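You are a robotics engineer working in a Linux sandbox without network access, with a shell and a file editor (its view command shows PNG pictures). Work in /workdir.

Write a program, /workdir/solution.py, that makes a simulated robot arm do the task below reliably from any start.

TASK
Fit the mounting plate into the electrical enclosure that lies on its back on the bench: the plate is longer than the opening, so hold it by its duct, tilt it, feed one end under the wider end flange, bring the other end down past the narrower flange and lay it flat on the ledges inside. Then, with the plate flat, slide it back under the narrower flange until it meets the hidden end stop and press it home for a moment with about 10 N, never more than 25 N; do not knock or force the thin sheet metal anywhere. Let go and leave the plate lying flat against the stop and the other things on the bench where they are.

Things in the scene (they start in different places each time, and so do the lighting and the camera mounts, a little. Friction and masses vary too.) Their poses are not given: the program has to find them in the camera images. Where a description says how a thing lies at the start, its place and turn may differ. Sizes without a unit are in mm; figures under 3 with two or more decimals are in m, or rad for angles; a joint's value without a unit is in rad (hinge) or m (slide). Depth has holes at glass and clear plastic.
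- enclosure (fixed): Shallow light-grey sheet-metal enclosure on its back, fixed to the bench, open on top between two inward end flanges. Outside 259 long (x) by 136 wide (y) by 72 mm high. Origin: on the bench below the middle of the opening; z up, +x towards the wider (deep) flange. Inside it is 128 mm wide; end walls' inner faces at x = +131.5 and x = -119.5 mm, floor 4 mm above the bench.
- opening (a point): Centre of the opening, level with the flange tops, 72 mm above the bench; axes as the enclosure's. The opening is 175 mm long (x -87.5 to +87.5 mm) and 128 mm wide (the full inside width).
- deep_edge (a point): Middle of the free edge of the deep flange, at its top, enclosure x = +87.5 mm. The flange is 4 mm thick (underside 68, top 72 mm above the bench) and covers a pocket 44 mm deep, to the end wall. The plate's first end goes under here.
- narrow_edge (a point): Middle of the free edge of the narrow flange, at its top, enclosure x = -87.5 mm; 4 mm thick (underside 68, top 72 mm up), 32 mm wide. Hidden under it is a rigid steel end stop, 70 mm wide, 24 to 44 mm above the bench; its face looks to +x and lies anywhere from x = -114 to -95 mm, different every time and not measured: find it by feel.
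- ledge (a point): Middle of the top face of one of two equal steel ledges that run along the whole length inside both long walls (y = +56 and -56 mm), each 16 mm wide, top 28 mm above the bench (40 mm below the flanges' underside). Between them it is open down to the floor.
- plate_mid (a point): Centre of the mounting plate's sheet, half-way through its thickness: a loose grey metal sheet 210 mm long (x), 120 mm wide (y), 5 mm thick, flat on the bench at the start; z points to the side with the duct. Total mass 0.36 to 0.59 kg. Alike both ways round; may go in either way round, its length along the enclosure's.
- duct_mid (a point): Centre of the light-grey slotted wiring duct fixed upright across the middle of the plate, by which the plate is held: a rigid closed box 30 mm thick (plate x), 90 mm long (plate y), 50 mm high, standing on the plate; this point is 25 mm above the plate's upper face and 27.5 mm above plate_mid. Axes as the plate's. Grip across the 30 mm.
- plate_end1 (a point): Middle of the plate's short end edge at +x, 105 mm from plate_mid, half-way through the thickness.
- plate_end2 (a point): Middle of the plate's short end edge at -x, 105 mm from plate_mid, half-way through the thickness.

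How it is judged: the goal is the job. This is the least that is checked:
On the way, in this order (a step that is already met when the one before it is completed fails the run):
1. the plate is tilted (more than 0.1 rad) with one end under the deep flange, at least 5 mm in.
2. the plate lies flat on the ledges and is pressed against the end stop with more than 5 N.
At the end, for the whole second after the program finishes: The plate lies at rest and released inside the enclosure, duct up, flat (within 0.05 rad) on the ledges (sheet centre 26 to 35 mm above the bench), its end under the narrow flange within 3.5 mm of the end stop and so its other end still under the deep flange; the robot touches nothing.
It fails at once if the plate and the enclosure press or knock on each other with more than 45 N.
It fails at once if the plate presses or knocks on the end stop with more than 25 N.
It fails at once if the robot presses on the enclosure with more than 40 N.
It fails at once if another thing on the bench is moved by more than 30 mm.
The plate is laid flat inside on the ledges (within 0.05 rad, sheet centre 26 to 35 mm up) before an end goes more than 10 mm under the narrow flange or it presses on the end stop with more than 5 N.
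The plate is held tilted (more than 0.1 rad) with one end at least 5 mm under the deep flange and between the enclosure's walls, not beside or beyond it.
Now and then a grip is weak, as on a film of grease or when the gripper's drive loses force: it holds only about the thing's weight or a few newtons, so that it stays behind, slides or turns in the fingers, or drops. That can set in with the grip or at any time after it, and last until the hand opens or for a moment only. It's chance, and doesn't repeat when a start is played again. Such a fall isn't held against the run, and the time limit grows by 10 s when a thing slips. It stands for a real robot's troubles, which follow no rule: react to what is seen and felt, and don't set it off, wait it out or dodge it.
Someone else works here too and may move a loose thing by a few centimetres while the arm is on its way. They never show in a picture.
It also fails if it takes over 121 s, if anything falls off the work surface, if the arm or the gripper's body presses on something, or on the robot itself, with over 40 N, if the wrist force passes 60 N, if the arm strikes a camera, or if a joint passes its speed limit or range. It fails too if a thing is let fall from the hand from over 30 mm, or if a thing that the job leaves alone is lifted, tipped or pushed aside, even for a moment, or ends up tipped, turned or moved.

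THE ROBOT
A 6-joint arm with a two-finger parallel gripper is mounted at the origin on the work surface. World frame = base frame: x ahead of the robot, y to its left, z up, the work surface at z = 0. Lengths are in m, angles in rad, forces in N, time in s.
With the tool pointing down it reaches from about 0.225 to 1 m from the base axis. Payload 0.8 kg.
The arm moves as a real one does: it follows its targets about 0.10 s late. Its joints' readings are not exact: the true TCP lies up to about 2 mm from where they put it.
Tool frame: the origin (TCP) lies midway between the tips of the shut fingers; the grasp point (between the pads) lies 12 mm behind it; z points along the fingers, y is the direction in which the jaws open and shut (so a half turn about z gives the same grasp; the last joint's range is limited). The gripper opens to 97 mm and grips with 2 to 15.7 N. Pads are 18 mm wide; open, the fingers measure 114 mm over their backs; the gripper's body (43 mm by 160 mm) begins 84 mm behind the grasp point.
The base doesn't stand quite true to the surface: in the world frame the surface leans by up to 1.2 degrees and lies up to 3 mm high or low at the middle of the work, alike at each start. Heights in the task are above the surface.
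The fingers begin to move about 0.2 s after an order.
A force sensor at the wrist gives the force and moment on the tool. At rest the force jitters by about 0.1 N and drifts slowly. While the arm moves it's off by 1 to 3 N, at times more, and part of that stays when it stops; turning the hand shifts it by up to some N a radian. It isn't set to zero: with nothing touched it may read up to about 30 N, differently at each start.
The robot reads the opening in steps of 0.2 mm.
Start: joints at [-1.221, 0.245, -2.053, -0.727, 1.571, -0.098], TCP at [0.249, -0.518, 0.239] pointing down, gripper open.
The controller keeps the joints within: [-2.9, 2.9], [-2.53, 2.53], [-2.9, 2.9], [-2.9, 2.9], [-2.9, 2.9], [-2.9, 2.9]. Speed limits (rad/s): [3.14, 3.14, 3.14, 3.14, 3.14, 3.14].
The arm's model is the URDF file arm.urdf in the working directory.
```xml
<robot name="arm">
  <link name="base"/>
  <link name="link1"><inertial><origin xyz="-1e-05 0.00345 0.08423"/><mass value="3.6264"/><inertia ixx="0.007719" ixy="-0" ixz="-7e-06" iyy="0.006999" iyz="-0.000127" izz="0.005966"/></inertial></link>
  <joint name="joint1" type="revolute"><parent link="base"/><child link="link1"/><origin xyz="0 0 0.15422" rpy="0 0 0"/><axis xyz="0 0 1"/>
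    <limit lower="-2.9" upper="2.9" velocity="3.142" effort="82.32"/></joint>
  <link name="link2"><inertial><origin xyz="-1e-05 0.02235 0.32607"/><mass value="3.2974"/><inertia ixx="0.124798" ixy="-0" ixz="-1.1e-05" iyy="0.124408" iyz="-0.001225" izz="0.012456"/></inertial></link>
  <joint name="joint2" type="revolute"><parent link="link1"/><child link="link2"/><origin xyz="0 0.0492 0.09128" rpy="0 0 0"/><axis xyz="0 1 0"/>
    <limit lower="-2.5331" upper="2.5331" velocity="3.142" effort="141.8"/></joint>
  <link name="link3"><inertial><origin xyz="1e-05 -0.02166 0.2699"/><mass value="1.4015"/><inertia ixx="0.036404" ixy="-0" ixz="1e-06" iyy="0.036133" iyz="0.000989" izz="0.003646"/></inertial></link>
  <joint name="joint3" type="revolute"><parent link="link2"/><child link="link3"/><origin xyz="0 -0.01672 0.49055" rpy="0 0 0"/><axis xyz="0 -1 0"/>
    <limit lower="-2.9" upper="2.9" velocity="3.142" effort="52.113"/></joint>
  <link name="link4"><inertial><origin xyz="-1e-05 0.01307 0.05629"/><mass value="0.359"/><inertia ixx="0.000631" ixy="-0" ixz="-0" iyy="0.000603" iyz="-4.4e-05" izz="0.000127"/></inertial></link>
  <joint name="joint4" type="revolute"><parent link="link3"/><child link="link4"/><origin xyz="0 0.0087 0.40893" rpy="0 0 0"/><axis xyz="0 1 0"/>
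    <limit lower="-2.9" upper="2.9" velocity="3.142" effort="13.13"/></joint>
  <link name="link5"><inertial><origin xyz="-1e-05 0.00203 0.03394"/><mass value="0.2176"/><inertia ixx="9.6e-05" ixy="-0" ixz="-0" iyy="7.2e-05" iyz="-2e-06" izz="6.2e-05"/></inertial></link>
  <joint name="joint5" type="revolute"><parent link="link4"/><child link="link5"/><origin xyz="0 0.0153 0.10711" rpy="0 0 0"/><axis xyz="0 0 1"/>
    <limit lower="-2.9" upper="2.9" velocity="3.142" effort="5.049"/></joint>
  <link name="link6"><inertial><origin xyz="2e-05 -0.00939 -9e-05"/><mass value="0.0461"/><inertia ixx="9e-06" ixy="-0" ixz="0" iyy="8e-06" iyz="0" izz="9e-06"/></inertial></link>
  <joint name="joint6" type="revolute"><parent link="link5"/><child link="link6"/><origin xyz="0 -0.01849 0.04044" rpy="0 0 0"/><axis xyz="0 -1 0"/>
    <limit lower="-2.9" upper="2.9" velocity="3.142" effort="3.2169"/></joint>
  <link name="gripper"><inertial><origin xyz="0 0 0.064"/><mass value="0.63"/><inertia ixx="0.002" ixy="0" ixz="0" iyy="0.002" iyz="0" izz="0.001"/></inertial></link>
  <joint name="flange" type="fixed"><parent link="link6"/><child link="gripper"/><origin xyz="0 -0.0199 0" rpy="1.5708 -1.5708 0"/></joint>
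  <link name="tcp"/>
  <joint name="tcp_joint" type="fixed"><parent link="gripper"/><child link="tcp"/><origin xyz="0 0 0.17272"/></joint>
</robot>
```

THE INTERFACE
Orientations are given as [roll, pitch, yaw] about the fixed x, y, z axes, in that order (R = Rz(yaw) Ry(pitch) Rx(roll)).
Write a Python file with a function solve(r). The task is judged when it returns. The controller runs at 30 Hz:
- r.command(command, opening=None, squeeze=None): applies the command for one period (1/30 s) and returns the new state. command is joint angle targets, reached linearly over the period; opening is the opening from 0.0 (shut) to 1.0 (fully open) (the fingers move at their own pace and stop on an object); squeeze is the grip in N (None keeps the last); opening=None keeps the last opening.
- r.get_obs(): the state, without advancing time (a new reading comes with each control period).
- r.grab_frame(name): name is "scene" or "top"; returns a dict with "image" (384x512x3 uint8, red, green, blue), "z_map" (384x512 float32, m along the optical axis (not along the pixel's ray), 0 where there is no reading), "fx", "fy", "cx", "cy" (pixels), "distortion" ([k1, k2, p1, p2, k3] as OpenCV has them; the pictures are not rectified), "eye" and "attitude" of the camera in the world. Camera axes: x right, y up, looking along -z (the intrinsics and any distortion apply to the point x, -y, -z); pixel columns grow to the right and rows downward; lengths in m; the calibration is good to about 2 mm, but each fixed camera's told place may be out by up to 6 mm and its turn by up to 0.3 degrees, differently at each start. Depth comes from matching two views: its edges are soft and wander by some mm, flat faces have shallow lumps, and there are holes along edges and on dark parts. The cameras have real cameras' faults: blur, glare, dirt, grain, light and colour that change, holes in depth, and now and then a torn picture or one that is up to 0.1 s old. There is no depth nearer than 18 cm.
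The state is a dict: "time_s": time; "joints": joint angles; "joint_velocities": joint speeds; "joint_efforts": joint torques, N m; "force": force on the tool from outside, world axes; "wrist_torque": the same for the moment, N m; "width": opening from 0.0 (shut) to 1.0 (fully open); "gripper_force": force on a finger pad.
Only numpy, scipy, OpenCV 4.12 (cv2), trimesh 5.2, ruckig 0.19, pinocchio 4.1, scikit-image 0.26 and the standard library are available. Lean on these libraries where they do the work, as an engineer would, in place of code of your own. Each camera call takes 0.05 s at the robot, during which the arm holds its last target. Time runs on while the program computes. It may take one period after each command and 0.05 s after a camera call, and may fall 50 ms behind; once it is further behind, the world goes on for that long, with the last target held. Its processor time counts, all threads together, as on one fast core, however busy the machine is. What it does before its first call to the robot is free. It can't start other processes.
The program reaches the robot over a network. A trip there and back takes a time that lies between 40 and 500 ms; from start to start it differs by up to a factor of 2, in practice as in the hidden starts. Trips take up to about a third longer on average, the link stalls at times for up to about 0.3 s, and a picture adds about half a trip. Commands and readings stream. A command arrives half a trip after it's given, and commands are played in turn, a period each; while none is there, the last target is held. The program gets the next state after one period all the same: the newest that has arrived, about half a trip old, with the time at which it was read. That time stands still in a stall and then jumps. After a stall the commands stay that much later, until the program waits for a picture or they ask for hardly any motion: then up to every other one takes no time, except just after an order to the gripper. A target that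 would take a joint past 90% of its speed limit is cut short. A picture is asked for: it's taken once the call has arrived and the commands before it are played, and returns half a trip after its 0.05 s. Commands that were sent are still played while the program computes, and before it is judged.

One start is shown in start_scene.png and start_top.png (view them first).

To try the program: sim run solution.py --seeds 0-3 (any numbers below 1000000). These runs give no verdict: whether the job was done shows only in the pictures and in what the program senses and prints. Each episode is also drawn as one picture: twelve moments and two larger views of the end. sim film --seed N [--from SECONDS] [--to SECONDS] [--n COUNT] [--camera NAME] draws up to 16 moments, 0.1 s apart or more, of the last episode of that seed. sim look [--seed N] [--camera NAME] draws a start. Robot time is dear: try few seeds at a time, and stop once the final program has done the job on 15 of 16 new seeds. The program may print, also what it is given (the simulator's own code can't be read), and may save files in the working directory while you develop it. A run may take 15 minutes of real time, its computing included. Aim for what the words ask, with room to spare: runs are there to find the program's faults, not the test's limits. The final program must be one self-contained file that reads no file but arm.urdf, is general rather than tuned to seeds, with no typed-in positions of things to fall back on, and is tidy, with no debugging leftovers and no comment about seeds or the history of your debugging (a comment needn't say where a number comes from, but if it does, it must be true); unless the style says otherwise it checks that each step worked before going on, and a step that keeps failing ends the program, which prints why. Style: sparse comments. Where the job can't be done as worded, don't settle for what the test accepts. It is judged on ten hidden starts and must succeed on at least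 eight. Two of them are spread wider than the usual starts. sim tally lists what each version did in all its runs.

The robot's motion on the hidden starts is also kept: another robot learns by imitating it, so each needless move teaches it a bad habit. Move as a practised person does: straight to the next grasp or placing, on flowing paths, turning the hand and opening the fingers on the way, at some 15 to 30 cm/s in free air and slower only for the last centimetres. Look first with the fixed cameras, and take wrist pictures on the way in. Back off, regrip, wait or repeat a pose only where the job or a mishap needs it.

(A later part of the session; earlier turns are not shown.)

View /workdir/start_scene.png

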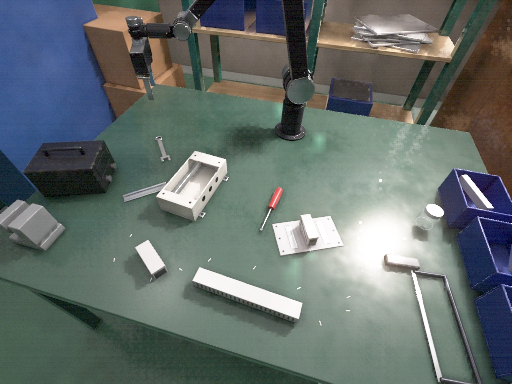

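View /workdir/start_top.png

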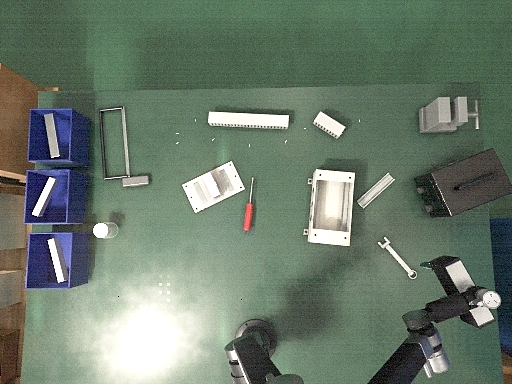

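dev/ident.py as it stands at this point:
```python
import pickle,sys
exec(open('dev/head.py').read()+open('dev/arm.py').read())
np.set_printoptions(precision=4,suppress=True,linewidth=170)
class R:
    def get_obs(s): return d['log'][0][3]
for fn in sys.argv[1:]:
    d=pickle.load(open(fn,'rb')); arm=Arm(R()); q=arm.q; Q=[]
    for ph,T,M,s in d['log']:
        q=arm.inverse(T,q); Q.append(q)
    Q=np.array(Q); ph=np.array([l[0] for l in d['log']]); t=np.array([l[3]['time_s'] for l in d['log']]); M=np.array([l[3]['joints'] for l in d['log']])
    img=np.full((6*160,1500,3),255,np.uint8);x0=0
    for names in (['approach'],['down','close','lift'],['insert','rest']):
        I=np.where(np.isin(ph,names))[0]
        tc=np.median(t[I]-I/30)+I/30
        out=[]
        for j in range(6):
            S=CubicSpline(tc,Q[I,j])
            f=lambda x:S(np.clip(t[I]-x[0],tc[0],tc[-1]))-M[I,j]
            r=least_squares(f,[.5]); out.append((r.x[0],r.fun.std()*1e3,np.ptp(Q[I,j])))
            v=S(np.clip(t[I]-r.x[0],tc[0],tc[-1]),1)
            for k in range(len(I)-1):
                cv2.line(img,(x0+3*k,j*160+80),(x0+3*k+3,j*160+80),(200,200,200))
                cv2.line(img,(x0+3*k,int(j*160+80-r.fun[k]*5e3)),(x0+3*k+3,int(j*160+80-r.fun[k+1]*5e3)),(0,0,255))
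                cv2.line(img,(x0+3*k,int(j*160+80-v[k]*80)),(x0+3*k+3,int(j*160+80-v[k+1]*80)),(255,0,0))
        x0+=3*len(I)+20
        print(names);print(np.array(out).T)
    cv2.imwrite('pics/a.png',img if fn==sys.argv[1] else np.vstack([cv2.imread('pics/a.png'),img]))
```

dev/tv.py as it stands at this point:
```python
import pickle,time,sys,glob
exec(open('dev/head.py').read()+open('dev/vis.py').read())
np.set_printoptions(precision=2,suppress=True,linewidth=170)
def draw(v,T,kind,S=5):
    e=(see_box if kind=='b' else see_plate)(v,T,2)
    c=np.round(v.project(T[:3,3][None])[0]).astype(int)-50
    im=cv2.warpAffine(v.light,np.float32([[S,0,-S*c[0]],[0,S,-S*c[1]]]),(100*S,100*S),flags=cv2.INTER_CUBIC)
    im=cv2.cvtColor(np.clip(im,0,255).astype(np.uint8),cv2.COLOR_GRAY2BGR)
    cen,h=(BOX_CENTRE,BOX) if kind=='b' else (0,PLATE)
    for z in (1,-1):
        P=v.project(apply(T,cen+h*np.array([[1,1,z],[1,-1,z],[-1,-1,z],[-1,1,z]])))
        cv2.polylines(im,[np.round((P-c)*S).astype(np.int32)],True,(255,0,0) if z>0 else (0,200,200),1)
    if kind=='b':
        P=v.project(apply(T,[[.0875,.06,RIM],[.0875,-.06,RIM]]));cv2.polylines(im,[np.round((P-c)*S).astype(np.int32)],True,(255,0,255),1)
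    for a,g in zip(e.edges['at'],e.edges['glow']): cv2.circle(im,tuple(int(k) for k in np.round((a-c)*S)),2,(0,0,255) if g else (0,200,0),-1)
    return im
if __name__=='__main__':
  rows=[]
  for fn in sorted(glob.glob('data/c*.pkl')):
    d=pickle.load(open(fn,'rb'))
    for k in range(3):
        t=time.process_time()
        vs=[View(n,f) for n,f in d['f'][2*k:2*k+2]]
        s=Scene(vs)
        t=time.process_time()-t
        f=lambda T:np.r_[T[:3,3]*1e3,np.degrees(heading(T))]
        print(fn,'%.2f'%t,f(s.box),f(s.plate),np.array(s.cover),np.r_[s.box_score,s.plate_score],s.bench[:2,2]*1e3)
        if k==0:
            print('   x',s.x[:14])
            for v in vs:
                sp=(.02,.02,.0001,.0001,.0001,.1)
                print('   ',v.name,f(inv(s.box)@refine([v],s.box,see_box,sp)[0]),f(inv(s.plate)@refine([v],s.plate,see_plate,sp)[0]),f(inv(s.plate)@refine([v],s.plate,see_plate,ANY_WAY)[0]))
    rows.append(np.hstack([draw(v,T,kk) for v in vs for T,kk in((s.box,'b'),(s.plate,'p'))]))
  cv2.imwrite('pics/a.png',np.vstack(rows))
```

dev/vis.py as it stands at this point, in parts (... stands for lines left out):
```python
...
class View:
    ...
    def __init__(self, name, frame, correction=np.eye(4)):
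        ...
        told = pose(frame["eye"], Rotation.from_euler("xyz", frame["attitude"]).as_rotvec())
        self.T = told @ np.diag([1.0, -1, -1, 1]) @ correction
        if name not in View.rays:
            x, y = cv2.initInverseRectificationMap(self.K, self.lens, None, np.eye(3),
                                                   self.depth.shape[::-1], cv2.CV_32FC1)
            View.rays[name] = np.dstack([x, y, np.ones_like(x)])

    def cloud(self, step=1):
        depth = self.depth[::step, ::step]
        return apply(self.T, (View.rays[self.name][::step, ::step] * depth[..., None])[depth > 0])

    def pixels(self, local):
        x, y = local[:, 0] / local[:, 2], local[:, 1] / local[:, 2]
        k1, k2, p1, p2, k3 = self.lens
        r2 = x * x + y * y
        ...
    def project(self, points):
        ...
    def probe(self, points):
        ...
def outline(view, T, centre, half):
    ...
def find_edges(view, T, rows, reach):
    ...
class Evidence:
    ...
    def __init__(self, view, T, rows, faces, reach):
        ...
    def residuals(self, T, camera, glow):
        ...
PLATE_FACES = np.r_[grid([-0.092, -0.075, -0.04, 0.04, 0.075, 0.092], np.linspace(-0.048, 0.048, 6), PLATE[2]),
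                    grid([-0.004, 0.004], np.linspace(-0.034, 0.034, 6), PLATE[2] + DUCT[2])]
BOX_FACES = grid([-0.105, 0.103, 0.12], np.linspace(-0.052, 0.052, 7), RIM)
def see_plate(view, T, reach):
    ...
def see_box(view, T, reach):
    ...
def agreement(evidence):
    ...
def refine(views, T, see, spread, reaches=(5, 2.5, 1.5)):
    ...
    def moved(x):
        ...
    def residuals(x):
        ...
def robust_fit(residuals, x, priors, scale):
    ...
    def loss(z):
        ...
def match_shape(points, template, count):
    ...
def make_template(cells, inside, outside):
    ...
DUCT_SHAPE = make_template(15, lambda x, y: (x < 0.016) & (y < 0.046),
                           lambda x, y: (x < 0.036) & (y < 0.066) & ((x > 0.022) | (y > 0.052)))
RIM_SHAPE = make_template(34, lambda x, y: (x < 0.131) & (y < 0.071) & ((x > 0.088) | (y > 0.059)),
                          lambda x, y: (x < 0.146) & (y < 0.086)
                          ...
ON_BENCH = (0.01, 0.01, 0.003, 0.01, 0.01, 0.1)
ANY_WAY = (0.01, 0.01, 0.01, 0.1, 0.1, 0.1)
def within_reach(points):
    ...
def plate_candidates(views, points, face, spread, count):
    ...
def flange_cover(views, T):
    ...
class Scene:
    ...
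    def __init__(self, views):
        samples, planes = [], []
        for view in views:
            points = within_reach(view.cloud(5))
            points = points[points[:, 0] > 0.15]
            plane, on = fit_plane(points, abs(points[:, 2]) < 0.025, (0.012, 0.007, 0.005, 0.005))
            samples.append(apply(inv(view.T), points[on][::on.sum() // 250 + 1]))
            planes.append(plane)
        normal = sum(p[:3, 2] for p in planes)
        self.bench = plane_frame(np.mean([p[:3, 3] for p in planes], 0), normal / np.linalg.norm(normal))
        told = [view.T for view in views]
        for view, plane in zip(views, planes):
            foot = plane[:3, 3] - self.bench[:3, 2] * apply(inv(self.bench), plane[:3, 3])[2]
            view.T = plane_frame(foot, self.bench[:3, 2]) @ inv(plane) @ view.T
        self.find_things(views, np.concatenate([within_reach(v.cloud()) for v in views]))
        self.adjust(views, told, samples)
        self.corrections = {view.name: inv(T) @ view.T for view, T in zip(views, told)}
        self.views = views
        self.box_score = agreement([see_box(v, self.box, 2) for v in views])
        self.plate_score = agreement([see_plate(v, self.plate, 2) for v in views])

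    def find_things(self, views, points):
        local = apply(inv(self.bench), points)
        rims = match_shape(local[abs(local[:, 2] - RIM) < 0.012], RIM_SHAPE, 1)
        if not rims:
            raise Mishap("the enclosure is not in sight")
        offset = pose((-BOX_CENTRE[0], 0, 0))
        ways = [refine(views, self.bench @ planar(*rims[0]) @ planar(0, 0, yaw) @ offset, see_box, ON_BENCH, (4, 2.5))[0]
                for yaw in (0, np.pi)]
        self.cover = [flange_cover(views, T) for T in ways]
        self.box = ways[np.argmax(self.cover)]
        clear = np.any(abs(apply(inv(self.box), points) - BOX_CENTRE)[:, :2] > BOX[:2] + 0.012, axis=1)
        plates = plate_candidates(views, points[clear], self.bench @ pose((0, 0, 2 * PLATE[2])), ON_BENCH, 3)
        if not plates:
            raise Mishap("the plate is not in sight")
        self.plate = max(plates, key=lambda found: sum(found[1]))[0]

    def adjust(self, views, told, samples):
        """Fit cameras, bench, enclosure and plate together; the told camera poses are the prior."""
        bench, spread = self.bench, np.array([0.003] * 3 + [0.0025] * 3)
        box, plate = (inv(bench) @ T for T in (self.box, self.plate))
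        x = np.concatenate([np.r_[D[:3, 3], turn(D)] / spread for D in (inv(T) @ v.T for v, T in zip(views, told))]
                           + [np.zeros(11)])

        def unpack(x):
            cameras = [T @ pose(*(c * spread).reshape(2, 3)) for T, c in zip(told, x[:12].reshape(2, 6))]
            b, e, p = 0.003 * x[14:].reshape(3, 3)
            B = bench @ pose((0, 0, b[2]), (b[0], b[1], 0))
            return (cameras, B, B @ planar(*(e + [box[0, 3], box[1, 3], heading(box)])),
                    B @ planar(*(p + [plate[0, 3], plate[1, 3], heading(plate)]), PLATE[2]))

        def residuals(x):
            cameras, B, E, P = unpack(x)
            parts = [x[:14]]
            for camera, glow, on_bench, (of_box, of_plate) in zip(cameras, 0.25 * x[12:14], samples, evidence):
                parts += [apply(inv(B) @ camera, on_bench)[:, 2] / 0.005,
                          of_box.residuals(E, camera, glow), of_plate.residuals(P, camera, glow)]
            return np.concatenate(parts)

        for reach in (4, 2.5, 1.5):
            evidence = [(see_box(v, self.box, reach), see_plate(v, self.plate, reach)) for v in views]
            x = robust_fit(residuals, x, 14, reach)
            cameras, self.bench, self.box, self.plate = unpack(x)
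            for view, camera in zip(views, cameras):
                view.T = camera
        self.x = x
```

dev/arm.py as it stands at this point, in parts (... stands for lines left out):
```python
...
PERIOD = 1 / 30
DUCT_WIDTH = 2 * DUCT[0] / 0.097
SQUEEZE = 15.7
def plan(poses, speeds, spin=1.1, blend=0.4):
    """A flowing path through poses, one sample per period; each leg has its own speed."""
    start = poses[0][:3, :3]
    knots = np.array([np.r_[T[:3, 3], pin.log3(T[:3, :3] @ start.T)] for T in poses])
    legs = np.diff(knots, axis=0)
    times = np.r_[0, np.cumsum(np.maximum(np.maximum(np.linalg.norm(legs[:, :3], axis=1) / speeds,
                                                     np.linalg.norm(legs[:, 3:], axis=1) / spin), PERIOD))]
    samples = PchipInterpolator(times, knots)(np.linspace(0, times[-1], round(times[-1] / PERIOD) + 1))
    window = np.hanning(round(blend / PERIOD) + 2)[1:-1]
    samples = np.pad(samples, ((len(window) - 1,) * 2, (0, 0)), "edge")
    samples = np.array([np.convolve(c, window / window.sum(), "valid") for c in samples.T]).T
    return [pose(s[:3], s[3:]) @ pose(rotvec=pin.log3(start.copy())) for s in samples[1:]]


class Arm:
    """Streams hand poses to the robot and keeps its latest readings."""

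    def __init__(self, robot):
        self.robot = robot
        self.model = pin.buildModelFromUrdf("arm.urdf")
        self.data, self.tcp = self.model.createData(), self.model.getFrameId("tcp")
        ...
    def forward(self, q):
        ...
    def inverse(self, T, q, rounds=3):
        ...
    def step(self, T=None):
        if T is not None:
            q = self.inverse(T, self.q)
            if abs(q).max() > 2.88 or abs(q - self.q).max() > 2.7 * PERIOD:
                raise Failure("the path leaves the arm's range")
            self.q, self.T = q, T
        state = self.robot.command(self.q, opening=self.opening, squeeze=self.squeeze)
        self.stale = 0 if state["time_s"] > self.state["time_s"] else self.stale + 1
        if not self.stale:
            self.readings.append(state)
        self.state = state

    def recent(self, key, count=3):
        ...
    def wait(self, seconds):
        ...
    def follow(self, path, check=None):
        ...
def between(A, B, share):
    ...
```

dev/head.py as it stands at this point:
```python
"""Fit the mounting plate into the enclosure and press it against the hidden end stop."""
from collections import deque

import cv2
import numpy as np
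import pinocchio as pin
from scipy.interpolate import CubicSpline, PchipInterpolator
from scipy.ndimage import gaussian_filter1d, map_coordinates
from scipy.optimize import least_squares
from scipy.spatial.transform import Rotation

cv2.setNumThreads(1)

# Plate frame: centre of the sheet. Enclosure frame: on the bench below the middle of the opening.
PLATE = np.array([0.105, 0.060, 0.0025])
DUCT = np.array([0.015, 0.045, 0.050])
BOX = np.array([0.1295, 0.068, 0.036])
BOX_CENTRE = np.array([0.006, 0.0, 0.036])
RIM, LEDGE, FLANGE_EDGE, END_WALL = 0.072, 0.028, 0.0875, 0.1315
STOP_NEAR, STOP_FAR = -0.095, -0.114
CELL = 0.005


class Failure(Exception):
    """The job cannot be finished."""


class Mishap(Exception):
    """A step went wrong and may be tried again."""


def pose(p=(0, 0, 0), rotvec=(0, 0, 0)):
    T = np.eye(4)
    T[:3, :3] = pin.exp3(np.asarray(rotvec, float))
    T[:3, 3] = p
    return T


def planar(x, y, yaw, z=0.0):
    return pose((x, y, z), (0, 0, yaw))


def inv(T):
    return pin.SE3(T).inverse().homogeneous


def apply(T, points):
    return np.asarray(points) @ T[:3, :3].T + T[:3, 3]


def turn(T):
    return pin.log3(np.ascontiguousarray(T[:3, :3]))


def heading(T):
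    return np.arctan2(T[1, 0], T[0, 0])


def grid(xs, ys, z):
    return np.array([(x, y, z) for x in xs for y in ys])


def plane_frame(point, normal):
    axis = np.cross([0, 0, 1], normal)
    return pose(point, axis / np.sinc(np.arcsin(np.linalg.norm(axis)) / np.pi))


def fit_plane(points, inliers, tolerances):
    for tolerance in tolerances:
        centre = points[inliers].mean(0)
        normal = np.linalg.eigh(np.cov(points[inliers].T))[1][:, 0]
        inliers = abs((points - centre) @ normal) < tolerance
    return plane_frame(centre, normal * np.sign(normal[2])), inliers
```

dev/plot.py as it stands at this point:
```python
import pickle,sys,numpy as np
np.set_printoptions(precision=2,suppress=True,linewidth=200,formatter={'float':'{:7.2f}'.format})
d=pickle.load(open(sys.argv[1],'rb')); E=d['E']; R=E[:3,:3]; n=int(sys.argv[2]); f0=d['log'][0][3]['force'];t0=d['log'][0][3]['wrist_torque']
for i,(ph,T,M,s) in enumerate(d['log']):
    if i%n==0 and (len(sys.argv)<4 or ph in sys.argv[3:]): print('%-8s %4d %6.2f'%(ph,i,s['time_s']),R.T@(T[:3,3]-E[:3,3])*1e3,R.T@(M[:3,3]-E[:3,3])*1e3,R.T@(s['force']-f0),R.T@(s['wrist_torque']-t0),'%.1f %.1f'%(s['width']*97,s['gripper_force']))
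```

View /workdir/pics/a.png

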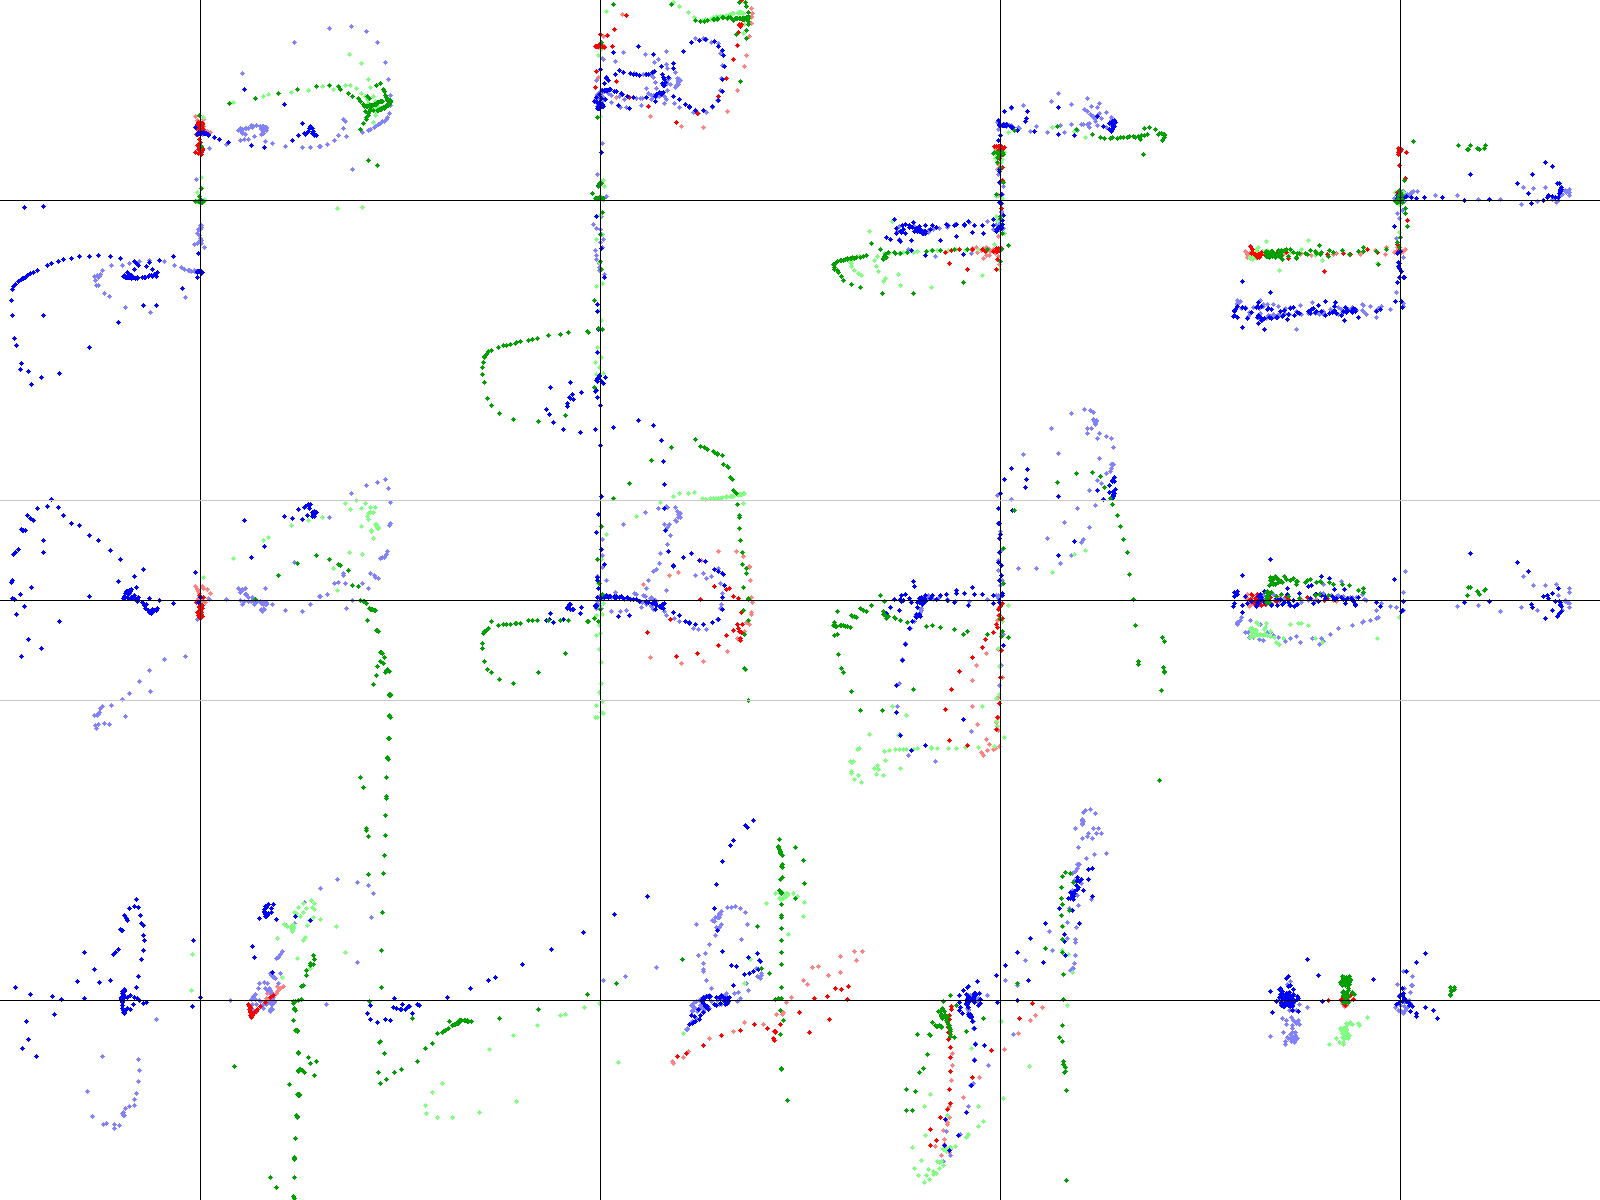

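```bash
cd /workdir; cat > dev/ident3.py <<'E'
import pickle,sys
exec(open('dev/head.py').read()+open('dev/arm.py').read())
np.set_printoptions(precision=3,suppress=True,linewidth=170)
class R:
    def get_obs(s): return d['log'][0][3]
for n,fn in enumerate(sys.argv[1:]):
    d=pickle.load(open(fn,'rb')); arm=Arm(R()); q=arm.q; Q=[]
    for ph,T,M,s in d['log']:
        q=arm.inverse(T,q); Q.append(q)
    ph=np.array([l[0] for l in d['log']])
    for p in ('rest','rest2','press','open'):
        i=np.where(ph==p)[0][-1]; s=d['log'][i][3]; s0=d['log'][np.where(ph=='rest')[0][-1]][3]
        print(p,'dq',(Q[i]-s['joints'])*1e3,'eff',s['joint_efforts']-pin.computeGeneralizedGravity(arm.model,arm.data,s['joints']))
        if p=='press':
            J=pin.computeFrameJacobian(arm.model,arm.data,Q[i],arm.tcp,pin.LOCAL_WORLD_ALIGNED)
            F=s['force']-s0['force']; Mo=s['wrist_torque']-s0['wrist_torque']-np.cross(d['log'][i][1][:3,2]*.17272,F)
            print('   tau',-J.T@np.r_[F,Mo],Mo)
E
python dev/ident3.py data/r_557.pkl data/r_543.pkl
```

```text
rest dq [-0.004  0.008  0.182  0.069  0.027 -0.103] eff [-4.75   6.804  5.002  0.082  0.327 -0.217]
rest2 dq [ 0.122  0.665 -1.089  1.305  0.616  0.046] eff [-3.905 13.078  2.307  0.263  0.729 -0.201]
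press dq [-3.597  2.799  4.211  2.029 -7.212  0.03 ] eff [-8.426 17.421  6.017  1.011 -0.486 -0.254]
   tau [-3.478 11.142  1.121  0.71  -0.942  0.023] [-0.142 -0.01   0.023]
open dq [ 0.365 -1.276  0.078  0.402 -1.569  0.025] eff [-4.749 10.203  3.494  0.832 -0.315 -0.194]
rest dq [ 0.023 -0.152  0.157  0.046 -0.006  0.061] eff [ 4.491  6.099  4.962  0.082 -0.324  0.205]
rest2 dq [ 0.043  0.856 -0.856  0.932 -0.331 -0.101] eff [ 4.676 12.715  2.985 -0.456 -0.624  0.204]
press dq [2.785 2.494 3.064 0.658 7.143 1.086] eff [ 8.399 18.048  4.977  1.253  0.923  0.344]
   tau [ 3.726  9.316 -0.007  1.073  1.463  0.097] [ 0.118 -0.125  0.099]
open dq [-1.123 -1.77   0.103 -0.615  0.429  0.036] eff [ 4.479 10.247  3.53   0.42   0.311  0.211]
```

```bash
cd /workdir; python - <<'E'
s=open('dev/vis.py').read()
s=s.replace('''        self.x = x
''','')
s=s.replace('''        self.box_score = agreement([see_box(v, self.box, 2) for v in views])
        self.plate_score = agreement([see_plate(v, self.plate, 2) for v in views])
''','''        box, plate = ([see(v, T, 2) for v in views] for see, T in ((see_box, self.box), (see_plate, self.plate)))
        self.sure = min(agreement(box)[0], agreement(plate)[0]) > 0.45 and agreement(box)[1] > 0.6
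        self.sharp = all(agreement(pair)[0] > 0.65 for pair in zip(box, plate))
''')
s=s.replace('''        self.cover = [flange_cover(views, T) for T in ways]
        self.box = ways[np.argmax(self.cover)]
''','''        cover = [flange_cover(views, T) for T in ways]
        if max(cover) < 0.15:
            raise Mishap("the two flanges cannot be told apart")
        self.box = ways[np.argmax(cover)]
''')
s=s.rstrip()+'''

    def locate_plate(self, views, near, hand):
        """The loose plate in the neighbourhood of `near`, lying flat or not; None if it is not seen."""
        def nearby(points):
            points = within_reach(points)
            at_hand = apply(inv(hand), points)
            return points[(np.linalg.norm((points - near[:3, 3])[:, :2], axis=1) < 0.25)
                          & ~np.all((at_hand < [0.05, 0.1, 0.008]) & (at_hand > [-0.05, -0.1, -1]), axis=1)]

        lying = self.bench @ pose((0, 0, 2 * PLATE[2]))
        found = plate_candidates(views, nearby(np.concatenate([v.cloud() for v in views])), lying, ON_BENCH, 2)
        found = [(T, score) for T, score in found if score[0] > 0.6 and score[1] > 0.8]
        if found:
            return max(found, key=lambda f: sum(f[1]))[0]
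        before = {v.name: v.depth for v in self.views}
        points = nearby(np.concatenate([v.cloud(where=v.depth < before[v.name] - 0.008) for v in views]))
        faces = [lying @ pose((0, 0, height)) for height in (0.005, LEDGE, RIM)] + main_planes(points)
        found = [f for face in faces for f in plate_candidates(views, points, face, ANY_WAY, 1)]
        found += [refine(views, near, see_plate, ANY_WAY)]
        found = [(T, score) for T, score in found if score[1] > 0.75 and duct_seen(views, T)]
        return max(found, key=lambda f: f[1][1] + 0.5 * f[1][0])[0] if found else None


def duct_seen(views, T):
    gaps = np.concatenate([v.probe(apply(T, PLATE_FACES[PLATE_FACES[:, 2] > PLATE[2]]))[0] for v in views])
    return (abs(gaps) < 0.008).sum() >= max(6, 3 * (gaps > 0.008).sum())


def main_planes(points, count=2):
    """The largest roughly upward planes among the points, by RANSAC."""
    planes, rng = [], np.random.default_rng(0)
    while len(planes) < count and len(points) > 200:
        a, b, c = points[rng.integers(len(points), size=(3, 200))]
        normals = np.cross(b - a, c - a)
        normals /= np.linalg.norm(normals, axis=1)[:, None] + 1e-12
        on = (abs(points @ normals.T - (a * normals).sum(1)) < 0.004) & (abs(normals[:, 2]) > 0.6)
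        if on.sum(0).max() < 100:
            break
        plane, used = fit_plane(points, on[:, on.sum(0).argmax()], (0.004, 0.004, 0.006))
        planes.append(plane)
        points = points[~used]
    return planes


def find_held_plate(views, expected):
    """The plate in the hand and its agreement; it may have slid or swung between the fingers."""
    found = refine(views, expected, see_plate, IN_HAND)
    if min(found[1]) > 0.75:
        return found
    guesses = [expected @ pose((0, 0, 0.025), (roll, 0, 0)) @ pose((0, y, -0.025 - sag))
               for roll in np.linspace(-0.6, 0.6, 9) for y in np.linspace(-0.03, 0.03, 5) for sag in (0, 0.01, 0.02, 0.03)]
    guesses.sort(key=lambda T: -sum((abs(v.probe(apply(T, PLATE_FACES))[0]) < 0.008).sum() for v in views))
    return max([found] + [refine(views, T, see_plate, ANY_WAY) for T in guesses[:4]], key=lambda f: sum(f[1]))


'''
s=s.replace('''    def cloud(self, step=1):
        depth = self.depth[::step, ::step]
''','''    def cloud(self, step=1, where=True):
        depth = (self.depth * where)[::step, ::step]
''')
s=s.replace('''ANY_WAY =''','''IN_HAND = (0.006, 0.006, 0.006, 0.03, 0.006, 0.006)
ANY_WAY =''')
open('dev/vis.py','w').write(s)
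E
cat > dev/arm.py <<'E'
# ---------------------------------------------------------------- motion

def between(A, B, share):
    return pose((1 - share) * A[:3, 3] + share * B[:3, 3], share * turn(B @ inv(A))) @ pose(rotvec=turn(A))


def plan(poses, speeds, spins=1.1, blend=0.4):
    """A flowing path through poses, one sample per period; each leg has its own speed and rate of turn."""
    start = poses[0] @ pose(-poses[0][:3, :3].T @ poses[0][:3, 3])
    knots = np.array([np.r_[T[:3, 3], turn(T @ inv(start))] for T in poses])
    legs = np.linalg.norm(np.diff(knots, axis=0).reshape(-1, 2, 3), axis=2)
    times = np.r_[0, np.cumsum(np.maximum(np.maximum(legs[:, 0] / speeds, legs[:, 1] / spins), PERIOD))]
    samples = PchipInterpolator(times, knots)(np.linspace(0, times[-1], round(times[-1] / PERIOD) + 1))
    window = np.hanning(round(blend / PERIOD) + 2)[1:-1]
    samples = np.pad(samples, ((len(window) - 1,) * 2, (0, 0)), "edge")
    samples = np.array([np.convolve(c, window / window.sum(), "valid") for c in samples.T]).T
    return [pose(s[:3], s[3:]) @ start for s in samples[1:]]


class Arm:
    """Streams hand poses to the robot and keeps its latest readings."""

    def __init__(self, robot):
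        self.robot = robot
        self.model = pin.buildModelFromUrdf("arm.urdf")
        self.data, self.tcp = self.model.createData(), self.model.getFrameId("tcp")
        self.readings = deque([robot.get_obs()], maxlen=30)
        self.q = np.array(self.readings[-1]["joints"], float)
        self.T = self.forward(self.q)
        self.opening, self.fresh = 1.0, True

    def forward(self, q):
        pin.framesForwardKinematics(self.model, self.data, np.asarray(q, float))
        return self.data.oMf[self.tcp].homogeneous.copy()

    def inverse(self, T, q):
        for _ in range(3):
            error = pin.log6(inv(self.forward(q)) @ T).vector
            J = pin.computeFrameJacobian(self.model, self.data, q, self.tcp)
            q = q + J.T @ np.linalg.solve(J @ J.T + 1e-6 * np.eye(6), error)
        return q

    def joints_along(self, poses):
        q, result = self.q, []
        for A, B in zip([self.T] + poses, poses):
            for share in np.linspace(0.125, 1, 8):
                q = self.inverse(between(A, B, share), q)
            result.append(q)
        return np.array(result)

    def step(self, T=None):
        if T is not None:
            q = self.inverse(T, self.q)
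            if np.any(abs(q) > self.model.upperPositionLimit - 0.02) or abs(q - self.q).max() > 2.8 * PERIOD:
                raise Failure("the path leaves the arm's range")
            self.q, self.T = q, T
        state = self.robot.command(self.q, opening=self.opening, squeeze=SQUEEZE)
        self.fresh = state["time_s"] > self.readings[-1]["time_s"]
        if self.fresh:
            self.readings.append(state)

    def recent(self, key, count=3):
        return np.mean([s[key] for s in list(self.readings)[-count:]], 0)

    def measured(self):
        return self.forward(self.readings[-1]["joints"])

    def gap(self):
        return self.readings[-1]["width"] * FULL_OPENING

    def wait(self, seconds, until=lambda: False):
        for _ in range(round(seconds / PERIOD)):
            self.step()
            if until():
                return True
        return False

    def follow(self, path, check=lambda: None):
        """Play a path; if `check` raises a Mishap, brake along the path before passing it on."""
        for self.progress, T in enumerate(path):
            self.step(T)
            try:
                check()
            except Mishap:
                ahead = path[min(self.progress + 2, len(path) - 1)]
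                for share in (0.4, 0.7, 0.9, 1.0):
                    self.step(between(T, ahead, share))
                raise

    def creep_speed(self, direction, lead, top_speed):
        """Speed that keeps the target at most `lead` ahead of the hand, and so bounds a contact despite the delay."""
        ahead = (self.T[:3, 3] - self.measured()[:3, 3]) @ direction
        return top_speed * np.clip(1 - ahead / lead, -1, 1)

    def drift(self, velocity):
        self.step(pose(velocity * PERIOD) @ self.T)


E
python - <<'E'
s=open('/workdir/dev/head.py').read()
s=s.replace('CubicSpline, ','').replace('CELL = 0.005\n','''CELL = 0.005

PERIOD = 1 / 30
FULL_OPENING, SQUEEZE = 0.097, 15.7
PRESS = 10.0
ATTEMPTS = 5
''')
open('/workdir/dev/head.py','w').write(s)
E
cat > dev/job.py <<'E'
# ---------------------------------------------------------------- the job

HALF_TURN = planar(0, 0, np.pi)
NOSE = pose((PLATE[0], 0, 0))
CORNERS = grid([-1, 1], [-1, 1], -1) * PLATE
GRIP = pose((0, 0, PLATE[2] + 0.011), (np.pi, 0, 0)) @ planar(0, 0, np.pi / 2)
HOVER = pose((0, 0, -0.075))

# The plate's leading end in the enclosure: x, z, tilt, and the speed and rate of turn that lead there.
# The passage between end wall and narrow flange is taken slowly, where the joints track best.
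FEED = np.array([
    (0.0660, 0.1020, 0.26, 0.20, 0.50),
    (0.0700, 0.0800, 0.26, 0.05, 0.50),
    (0.0790, 0.0580, 0.26, 0.06, 0.50),
    (0.1020, 0.0430, 0.26, 0.06, 0.50),
    (0.1210, 0.0375, 0.24, 0.04, 0.10),
    (0.1256, 0.0365, 0.20, 0.02, 0.11),
    (0.1256, 0.0360, 0.13, 0.02, 0.12),
    (0.1220, 0.0328, 0.00, 0.02, 0.22),
])


class Job:
    def __init__(self, robot):
        self.robot, self.arm = robot, Arm(robot)
        self.scene = self.survey()
        self.box, self.up = self.scene.box, self.scene.box[:3, 2]
        self.plate = self.scene.plate
        self.spot = self.plate
        self.hand_on_plate = self.empty = self.resting = None

    def run(self):
        for attempt in range(ATTEMPTS):
            try:
                if attempt:
                    self.recover()
                self.pick()
                if not self.lies_inside(self.plate):
                    self.lift()
                    self.insert()
                self.land()
                self.press_home()
                self.let_go(0.1)
                return
            except Mishap as mishap:
                print(f"{self.arm.readings[-1]['time_s']:.1f} s: {mishap}")
        raise Failure(f"no success in {ATTEMPTS} attempts")

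    def survey(self):
        fallback, trouble = None, "the pictures do not match the enclosure and the plate"
        for _ in range(4):
            try:
                scene = Scene([View(name, self.robot.grab_frame(name)) for name in ("scene", "top")])
            except Mishap as mishap:
                trouble = str(mishap)
                continue
            if scene.sure and (scene.sharp or fallback):
                return scene
            fallback = scene if scene.sure else fallback
        if fallback is None:
            raise Failure(trouble)
        return fallback

    def look(self, *names):
        return [View(name, self.robot.grab_frame(name), self.scene.corrections[name]) for name in names]

    def raised(self, T, height):
        return pose(self.up * height) @ T

    def force(self, zero):
        """Force on the hand beyond `zero`, in the enclosure's axes."""
        return self.box[:3, :3].T @ (self.arm.recent("force") - zero)

    def held_plate(self):
        return self.arm.measured() @ inv(self.hand_on_plate)

    def lies_inside(self, plate):
        local = inv(self.box) @ plate
        return np.all(abs(local[:3, 3] - [0.006, 0, LEDGE + PLATE[2]]) < [0.03, 0.015, 0.006]) and local[2, 2] > 0.997

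    def holding(self):
        return abs(self.arm.gap() - 2 * DUCT[0]) < 0.0025

    def check_grip(self):
        if not self.holding():
            raise Mishap("the plate has slipped in the fingers")

    def guard(self, zero, limit, gripping=True):
        def check():
            if np.linalg.norm(self.force(zero)) > limit:
                raise Mishap("unexpected contact")
            if gripping:
                self.check_grip()
        return check

    # ---- taking hold

    def choose_grip(self):
        """Pick the way round, for plate and hand, that needs least turning within the wrist's range."""
        options = []
        for plate in (self.plate, self.plate @ HALF_TURN):
            if self.lies_inside(plate) and plate[:3, 0] @ self.box[:3, 0] < 0:
                continue
            for grip in (GRIP, GRIP @ HALF_TURN):
                poses = [plate @ grip, self.raised(self.box, LEDGE) @ grip]
                wrist = self.arm.joints_along(poses)[:, 5]
                turns = [np.linalg.norm(turn(inv(A) @ B)) for A, B in zip([self.arm.T] + poses, poses)]
                options.append((turns[0] + 2 * turns[1] + 100 * max(abs(wrist).max() - 2.6, 0), plate, grip))
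        _, self.plate, self.hand_on_plate = min(options, key=lambda option: option[0])

    def find_plate(self, views):
        """Update the plate's pose; returns how far it has changed, or None if it is not seen."""
        found = self.scene.locate_plate(views, self.plate, self.arm.T)
        if found is None:
            return None
        if found[:3, 0] @ self.plate[:3, 0] < 0:
            found = found @ HALF_TURN
        local = inv(self.box) @ found
        corners = apply(local, CORNERS)
        if np.all(abs(corners[:, 1]) < BOX[1] + 0.006) and abs(local[0, 3]) < 0.06 and corners[:, 2].min() < RIM - 0.012:
            # Between the long walls the plate can only lie square to them.
            along = np.sign(local[0, 0])
            found = self.box @ pose(local[:3, 3] * [1, 0, 1], (0, np.arctan2(local[0, 2], local[2, 2]), 0)) \
                @ planar(0, 0, 0 if along > 0 else np.pi)
        change = np.linalg.norm(apply(found, CORNERS) - apply(self.plate, CORNERS), axis=1).max()
        self.plate = found
        return change

    def confirm_plate(self):
        """Someone may have moved the plate while the arm was on its way."""
        plate, score = refine(self.look("scene"), self.plate, see_plate, ON_BENCH)
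        if min(score) > 0.7 and np.linalg.norm(apply(plate, CORNERS) - apply(self.plate, CORNERS), axis=1).max() < 0.004:
            return
        for _ in range(4):
            views = self.look("scene", "top")
            if self.find_plate(views) is not None:
                return
        raise Mishap("the plate is no longer in sight")

    def pick(self):
        arm = self.arm
        self.choose_grip()
        arm.opening = 0.8
        hover = self.plate @ self.hand_on_plate @ HOVER
        if np.linalg.norm((inv(arm.T) @ hover)[:3, 3]) > 0.05:
            arm.follow(plan([arm.T, hover], 0.27, blend=0.6))
            if self.on_bench():
                self.confirm_plate()
        arm.step()
        self.empty = arm.recent("force", 1)
        grasp = self.plate @ self.hand_on_plate
        path = plan([arm.T, grasp @ pose((0, 0, -0.052)), grasp], np.array([0.15, 0.1]))
        check = self.guard(self.empty, 12, gripping=False)
        arm.follow(path[:-5], check)
        arm.opening = 0.0
        arm.follow(path[-5:], check)

        def gripped():
            check()
            return self.holding() and arm.recent("gripper_force") > 0.6 * SQUEEZE
        if not arm.wait(2.5, gripped):
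            raise Mishap("no firm grip on the duct")
        self.resting = self.empty
        if self.on_bench():
            self.spot = self.plate

    def on_bench(self):
        return apply(inv(self.box) @ self.plate, CORNERS)[:, 2].max() < 0.006

    # ---- carrying

    def viewpoint(self):
        """The plate, level and square to the enclosure, as near to it as both cameras see it against the bench."""
        away = (inv(self.box) @ self.spot)[:2, 3]
        box = apply(self.box, np.r_[grid([-1, 1], [-1, 1], -1), grid([-1, 1], [-1, 1], 1)] * BOX + BOX_CENTRE)
        for distance in np.arange(0.16, 0.32, 0.01):
            plate = self.box @ pose((*(distance * away / np.linalg.norm(away)), 0.1))
            outlines = [[cv2.convexHull(view.project(points).astype(np.float32))
                         for points in (box, apply(plate, CORNERS * [1.1, 1.2, 1]))] for view in self.scene.views]
            if not any(cv2.intersectConvexConvex(*pair)[0] > 0 for pair in outlines):
                break
        return plate

    def way_up(self, plate):
        """Plate poses that lead from where it lies to a height at which it can be turned."""
        poses, local = [plate], inv(self.box) @ plate
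        ends = apply(local, [NOSE[:3, 3], -NOSE[:3, 3]])
        low, high = ends[np.argsort(ends[:, 2])]
        if abs(low[1]) < BOX[1] and FLANGE_EDGE - 0.012 < abs(low[0]) < BOX[0] + 0.012 and low[2] < RIM - 0.005:
            out = (high - low) / (2 * PLATE[0]) * (abs(low[0]) - FLANGE_EDGE + 0.014)
            poses += [self.raised(plate, 0.003), self.raised(pose(self.box[:3, :3] @ out) @ plate, 0.003)]
        beside = np.linalg.norm(np.maximum(abs(local[:2, 3] - BOX_CENTRE[:2]) - BOX[:2], 0)) < 0.16
        lowest = apply(inv(self.box) @ poses[-1], CORNERS)[:, 2].min()
        return poses + [self.raised(poses[-1], max((RIM + 0.015 if beside else 0.05) - lowest, 0.02))]

    def lift(self):
        poses = self.way_up(self.plate) + [self.viewpoint()]
        speeds = np.array([0.04] * (len(poses) - 3) + [0.15, 0.2])
        self.arm.follow([T @ self.hand_on_plate for T in plan(poses, speeds)], self.guard(self.empty, 20))

    def measure_grip(self):
        """See how the plate sits in the hand; this also ties the cameras' frame to the arm's."""
        arm, expected = self.arm, self.arm.T @ inv(self.hand_on_plate)
        arm.wait(0.25)
        for enough in (0.75, 0.55, 0.55):
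            self.check_grip()
            plate, score = find_held_plate(self.look("scene", "top"), expected)
            arm.step()
            if min(score) > enough:
                break
        else:
            self.put_back(0.04)
            raise Mishap("the plate cannot be made out in the hand")
        self.check_grip()
        self.hand_on_plate = inv(plate) @ arm.T
        slip = inv(expected) @ plate
        if slip[2, 3] < -0.01 or abs(slip[1, 3]) > 0.018 or np.linalg.norm(turn(slip)) > 0.1:
            self.put_back(0.012)
            raise Mishap("the plate has shifted in the fingers")
        arm.step()
        loaded = arm.recent("force", 2)
        self.resting = loaded + self.up * np.clip((self.empty - loaded) @ self.up, 3.5, 5.8)

    def put_back(self, height):
        spot = self.spot if self.spot[:3, 0] @ self.plate[:3, 0] > 0 else self.spot @ HALF_TURN
        poses = [self.arm.T @ inv(self.hand_on_plate), self.way_up(spot)[-1], self.raised(spot, height)]
        self.arm.follow([T @ self.hand_on_plate for T in plan(poses, np.array([0.15, 0.08]))], self.guard(self.empty, 15))

    def insert(self):
        arm = self.arm
        for _ in range(2):
            self.measure_grip()
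            poses = [self.box @ pose((x, 0, z), (0, tilt, 0)) for x, z, tilt in FEED[:, :3]]
            poses = plan([arm.T @ inv(self.hand_on_plate) @ NOSE] + poses, FEED[:, 3], FEED[:, 4])
            path = [T @ inv(NOSE) @ self.hand_on_plate for T in poses]
            try:
                return arm.follow(path, self.guard(self.resting, 12))
            except Mishap as mishap:
                if arm.gap() < 2 * DUCT[0] - 0.0025 or arm.recent("gripper_force") < 0.6 * SQUEEZE:
                    raise
                print(f"{mishap} on the way in: backing out")
                back = [arm.T] + path[:arm.progress][::-6] + [path[0]]
                speeds = np.linalg.norm(np.diff([T[:3, 3] for T in back], axis=0), axis=1) / (6 * PERIOD)
                arm.follow(plan(back, speeds + 0.005, 0.5), self.check_not_dropped)
        self.put_back(0.012)
        raise Mishap("the plate does not go in")

    def check_not_dropped(self):
        if self.arm.gap() < 2 * DUCT[0] - 0.0025:
            raise Mishap("the plate has dropped")

    # ---- by feel

    def lower_until_supported(self, depth, lead):
        """Sink until whatever is below carries the plate; False if nothing does within `depth`."""
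        arm, start = self.arm, self.arm.T[:3, 3] @ self.up
        for _ in range(round(15 / PERIOD)):
            if self.force(self.resting)[2] > -1.2 or arm.gap() < 2 * DUCT[0] - 0.0025:
                return True
            if start - arm.T[:3, 3] @ self.up > depth:
                break
            arm.drift(-self.up * arm.creep_speed(-self.up, lead, lead / 0.2))
        return False

    def land(self):
        """Lay the plate on the ledges."""
        arm = self.arm
        if not arm.wait(2.0, lambda: np.linalg.norm(turn(inv(arm.T) @ arm.measured())) < 0.015):
            raise Mishap("the plate does not come level")
        if not self.lower_until_supported(0.008, 0.001):
            raise Mishap("the plate does not meet the ledges")
        self.check_grip()
        if not self.lies_inside(self.held_plate()):
            raise Mishap("the plate is not flat on the ledges")

    def press_home(self):
        """Slide to the end stop with the plate's weight on the ledges, then hold the pressing force."""
        arm, axes = self.arm, self.box[:3, :3]
        lead, drag, pressed = 0.003, 0.0, []
        zero = self.resting + axes[:, 0] * self.force(self.resting)[0]
        for _ in range(round(25 / PERIOD)):
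            force = self.force(zero)
            push = force[0] - drag
            tail = apply(inv(self.box) @ self.held_plate(), -NOSE[:3, 3])[0]
            self.check_grip()
            if tail < STOP_FAR - 0.008:
                raise Mishap("no end stop was felt")
            if arm.fresh:
                if push < 3:
                    drag = np.clip(drag + push * PERIOD / 1.5, -1, 4)
                elif push > 5:
                    lead = np.clip(lead + 0.00022 * (PRESS - push) * PERIOD, 0.001, 0.007)
                pressed = pressed + [tail] if abs(push - PRESS) < 2 else []
            if len(pressed) >= 10 and np.ptp(pressed[-10:]) < 0.0003:
                if tail > STOP_NEAR + 0.005:
                    raise Mishap("the plate is caught before the end stop")
                print(f"pressed home with {push:.1f} N, the plate's end at x = {1000 * tail:.0f} mm")
                return
            sideways = force[1] - np.clip(force[1], -3, 3)
            give = np.array([0, 0.0002 * sideways, 0.00007 * (force[2] - 1)]) * arm.fresh
            arm.drift(axes @ give - axes[:, 0] * arm.creep_speed(-axes[:, 0], lead, 0.014))
        raise Mishap("the pressing force was not reached")

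    def let_go(self, rise):
        arm = self.arm
        arm.opening = 0.65
        if not arm.wait(3.0, lambda: arm.gap() > 2 * DUCT[0] + 0.008):
            raise Failure("the fingers do not open")
        arm.follow(plan([arm.T, arm.T @ pose((0, 0, -rise))], 0.2))

    def recover(self):
        """Leave the plate supported, free the hand and find the plate again."""
        arm = self.arm
        if arm.opening == 0:
            arm.wait(0.5)
            self.plate = self.held_plate()
            if self.resting is not None and not self.lower_until_supported(0.11, 0.003):
                raise Failure("the plate cannot be set down")
        height = apply(inv(self.box), arm.T[:3, 3])[2]
        self.let_go(0.075 if height < 0.08 else 0.03)
        for _ in range(4):
            if self.find_plate(self.look("scene", "top")) is not None:
                if self.plate[:3, 2] @ self.up < 0.7:
                    raise Failure("the plate lies too steeply to be gripped")
                return
        raise Failure("the plate cannot be found with its duct up")


def solve(r):
    try:
        Job(r).run()
    except Failure as failure:
        print(f"stopped: {failure}")
E
cat > dev/dbg.py <<'E'


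# ======== development wrapper
import pickle as _pk
np.set_printoptions(precision=1,suppress=True,linewidth=170)
FAULT=None
def _fmt(T): return np.r_[T[:3,3]*1e3,turn(T)*1e3]
class _R:
    def __init__(s,r): s.r=r; s.frames=[]; s.log=[]; s.phase=''; s.job=None; s.n=0; s.count={}; s.active=None
    def get_obs(s): return s.r.get_obs()
    def grab_frame(s,n):
        f=s.r.grab_frame(n); s.frames.append((s.phase,n,f,s.job.arm.T.copy() if s.job else None)); return f
    def command(s,q,opening=None,squeeze=None):
        s.n+=1
        if FAULT: opening,squeeze=FAULT(s,opening,squeeze)
        st=s.r.command(q,opening=opening,squeeze=squeeze)
        s.log.append((s.phase,s.job.arm.T,None,st,s.job.hand_on_plate)); return st
def solve(r):
    R=_R(r); marks=[]
    def wrap(name):
        f=getattr(Job,name)
        def g(self,*a):
            old,n=R.phase,R.n; R.phase=name; R.n=0; R.count[name]=R.count.get(name,0)+1; marks.append('%s@%.1f'%(name,r.get_obs()['time_s']))
            try: return f(self,*a)
            finally: R.phase=old; R.n=0
        setattr(Job,name,g)
    for n in 'pick confirm_plate lift measure_grip put_back insert land press_home let_go recover'.split(): wrap(n)
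    global find_held_plate
    fh=find_held_plate
    def fh2(v,e):
        o=fh(v,e); print('held',_fmt(inv(e)@o[0]),'%.2f %.2f'%o[1]); return o
    find_held_plate=fh2
    fp=Job.find_plate
    def fp2(self,v):
        o=fp(self,v); print('found',o,_fmt(inv(self.box)@self.plate)); return o
    Job.find_plate=fp2
    job=None
    try:
        job=R.job=Job(R); E=job.box
        print('file %d_%d'%(E[0,3]*1e3,abs(E[1,3])*1e3),'box',E[:2,3]*1e3,'%.0f'%np.degrees(heading(E)),'plate',job.plate[:2,3]*1e3,'%.0f'%np.degrees(heading(job.plate)),'pics',len(R.frames))
        job.run()
        R.phase='end'; R.grab_frame('scene'); R.grab_frame('top')
    except Failure as e: print('STOPPED',e)
    finally:
        print(' '.join(marks))
        if job:
            log=[(p,T,job.arm.forward(st['joints']),st,G) for p,T,_,st,G in R.log]
            c=[]; F=[]
            for p,T,M,st,G in log:
                if p in('insert','land'):
                    P=inv(E)@M@inv(G); C=apply(P,np.r_[CORNERS,CORNERS*[1,1,-1]]); nose=C[[2,3,6,7]]; tail=C[[0,1,4,5]]
                    if nose[:,2].min()<RIM+.004:
                        c.append((END_WALL-nose[:,0].max(), tail[:,0].min()+FLANGE_EDGE if (tail[:,2].min()<RIM and tail[:,2].max()>RIM-.004) else 1, .064-abs(nose[:,1]).max() if nose[:,2].min()>RIM-.004 else 1,.064-abs(C[:,1]).max()))
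                        F.append(np.linalg.norm(st['force']-job.resting+job.up*4.6))
            if c: print('clear wall/flange/entry/side',np.min(c,0)*1e3,'Fins %.1f'%max(F))
            F=np.array([E[:3,:3].T@(l[3]['force']-job.resting) for l in log if l[0] in('land','press_home')])
            if len(F): print('seat Fmax',F.max(0),'Fmin',F.min(0),'padmin %.1f'%min([l[3]['gripper_force'] for l in log if l[0] in('lift','insert','land','press_home')]))
            _pk.dump(dict(log=log,frames=R.frames,E=E,corr=job.scene.corrections),open('/workdir/data/r_%d_%d.pkl'%(E[0,3]*1e3,abs(E[1,3])*1e3),'wb'))
E
sed -i 's/(ph,T,M,s) in/(ph,T,M,s,*_) in/' dev/plot.py
cat > dev/mk.sh <<'E'
cd /workdir; cat dev/head.py dev/vis.py dev/arm.py dev/job.py > solution.py; cat solution.py dev/dbg.py > dev/t.py
E
sh dev/mk.sh; sim run dev/t.py --seeds 2-5
```

```text
seed 2: ran (26.14 s, 0.45 s of it while the program computed)
  peaks (forces smoothed over 0.04 s; joint_speed as a share of its limit): {'wrist_N': 25.1, 'joint_speed': 0.24}; upsets: ['plate was moved 19 mm at 3.4 s']
  printed:
    file 495_263 box [495.9 263.5] 154 plate [ 623.7 -181.3] 96 pics 2
    found 0.019610364771796444 [ -328.1   345.1     3.3    -1.8     6.8 -1015. ]
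    held [ 0.5 -0.9  0.6 10.3  0.3 -2.5] 0.96 0.92
    pressed home with 9.2 N, the plate's end at x = -101 mm
    pick@1.3 confirm_plate@3.8 lift@7.2 insert@9.2 measure_grip@9.2 land@15.3 press_home@18.0 let_go@22.1
    clear wall/flange/entry/side [1.  5.5 2.2 1.8] Fins 6.1
    seat Fmax [11.5  3.8 18.1] Fmin [-0.3 -1.  -5.6] padmin 15.6
seed 3: ran (27.56 s, 0.44 s of it while the program computed)
  peaks (forces smoothed over 0.04 s; joint_speed as a share of its limit): {'wrist_N': 21.27, 'joint_speed': 0.2}; upsets: ['plate was moved 25 mm at 4.1 s']
  printed:
    file 559_253 box [ 559.  -253.3] -175 plate [559.2 246. ] 45 pics 2
    found 0.025173391697632257 [ -33.7 -519.7    2.2    1.5    0.1  691.2]
    held [-1.6  0.5  3.3  4.7  5.5  0.3] 0.98 0.93
    pressed home with 10.2 N, the plate's end at x = -111 mm
    pick@1.3 confirm_plate@4.9 lift@8.4 insert@10.8 measure_grip@10.8 land@16.7 press_home@18.4 let_go@23.6
    clear wall/flange/entry/side [0.2 4.8 3.3 3. ] Fins 4.1
    seat Fmax [12.   0.8 15.1] Fmin [-1.2 -2.5 -6.8] padmin 15.7
seed 4: ran (24.46 s, 0.42 s of it while the program computed)
  peaks (forces smoothed over 0.04 s; joint_speed as a share of its limit): {'wrist_N': 26.67, 'joint_speed': 0.33}
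  printed:
    file 485_221 box [485.7 221.5] 153 plate [ 457.7 -191.6] 78 pics 2
    held [ 4.4 -2.9  0.1  8.4  0.1  0.2] 0.94 0.94
    pressed home with 10.1 N, the plate's end at x = -102 mm
    pick@1.4 confirm_plate@3.5 lift@6.1 insert@8.0 measure_grip@8.0 land@13.9 press_home@16.2 let_go@20.3
    clear wall/flange/entry/side [0.9 5.2 2.9 2.1] Fins 4.8
    seat Fmax [12.   3.6 19.2] Fmin [-0.6 -1.5 -5.2] padmin 15.7
seed 5: ran (31.4 s, 0.42 s of it while the program computed)
  peaks (forces smoothed over 0.04 s; joint_speed as a share of its limit): {'wrist_N': 38.23, 'joint_speed': 0.32}
  printed:
    file 477_236 box [ 477.7 -236.7] 166 plate [598.6 242.1] 76 pics 2
    held [-1.3 -1.8  0.8  6.6  3.1  1. ] 1.00 0.92
    pressed home with 8.7 N, the plate's end at x = -95 mm
    pick@1.3 confirm_plate@5.0 lift@7.4 insert@9.6 measure_grip@9.6 land@15.6 press_home@17.9 let_go@27.6
    clear wall/flange/entry/side [0.2 5.5 3.5 2.6] Fins 4.3
    seat Fmax [20.5  3.3 33. ] Fmin [-1.  -2.3 -5.5] padmin 15.7
seed 2 drawn, picture: /workdir/pics/film_10_2.png
seed 3 drawn, picture: /workdir/pics/film_10_3.png
seed 4 drawn, picture: /workdir/pics/film_10_4.png
seed 5 drawn, picture: /workdir/pics/film_10_5.png
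4 run
```

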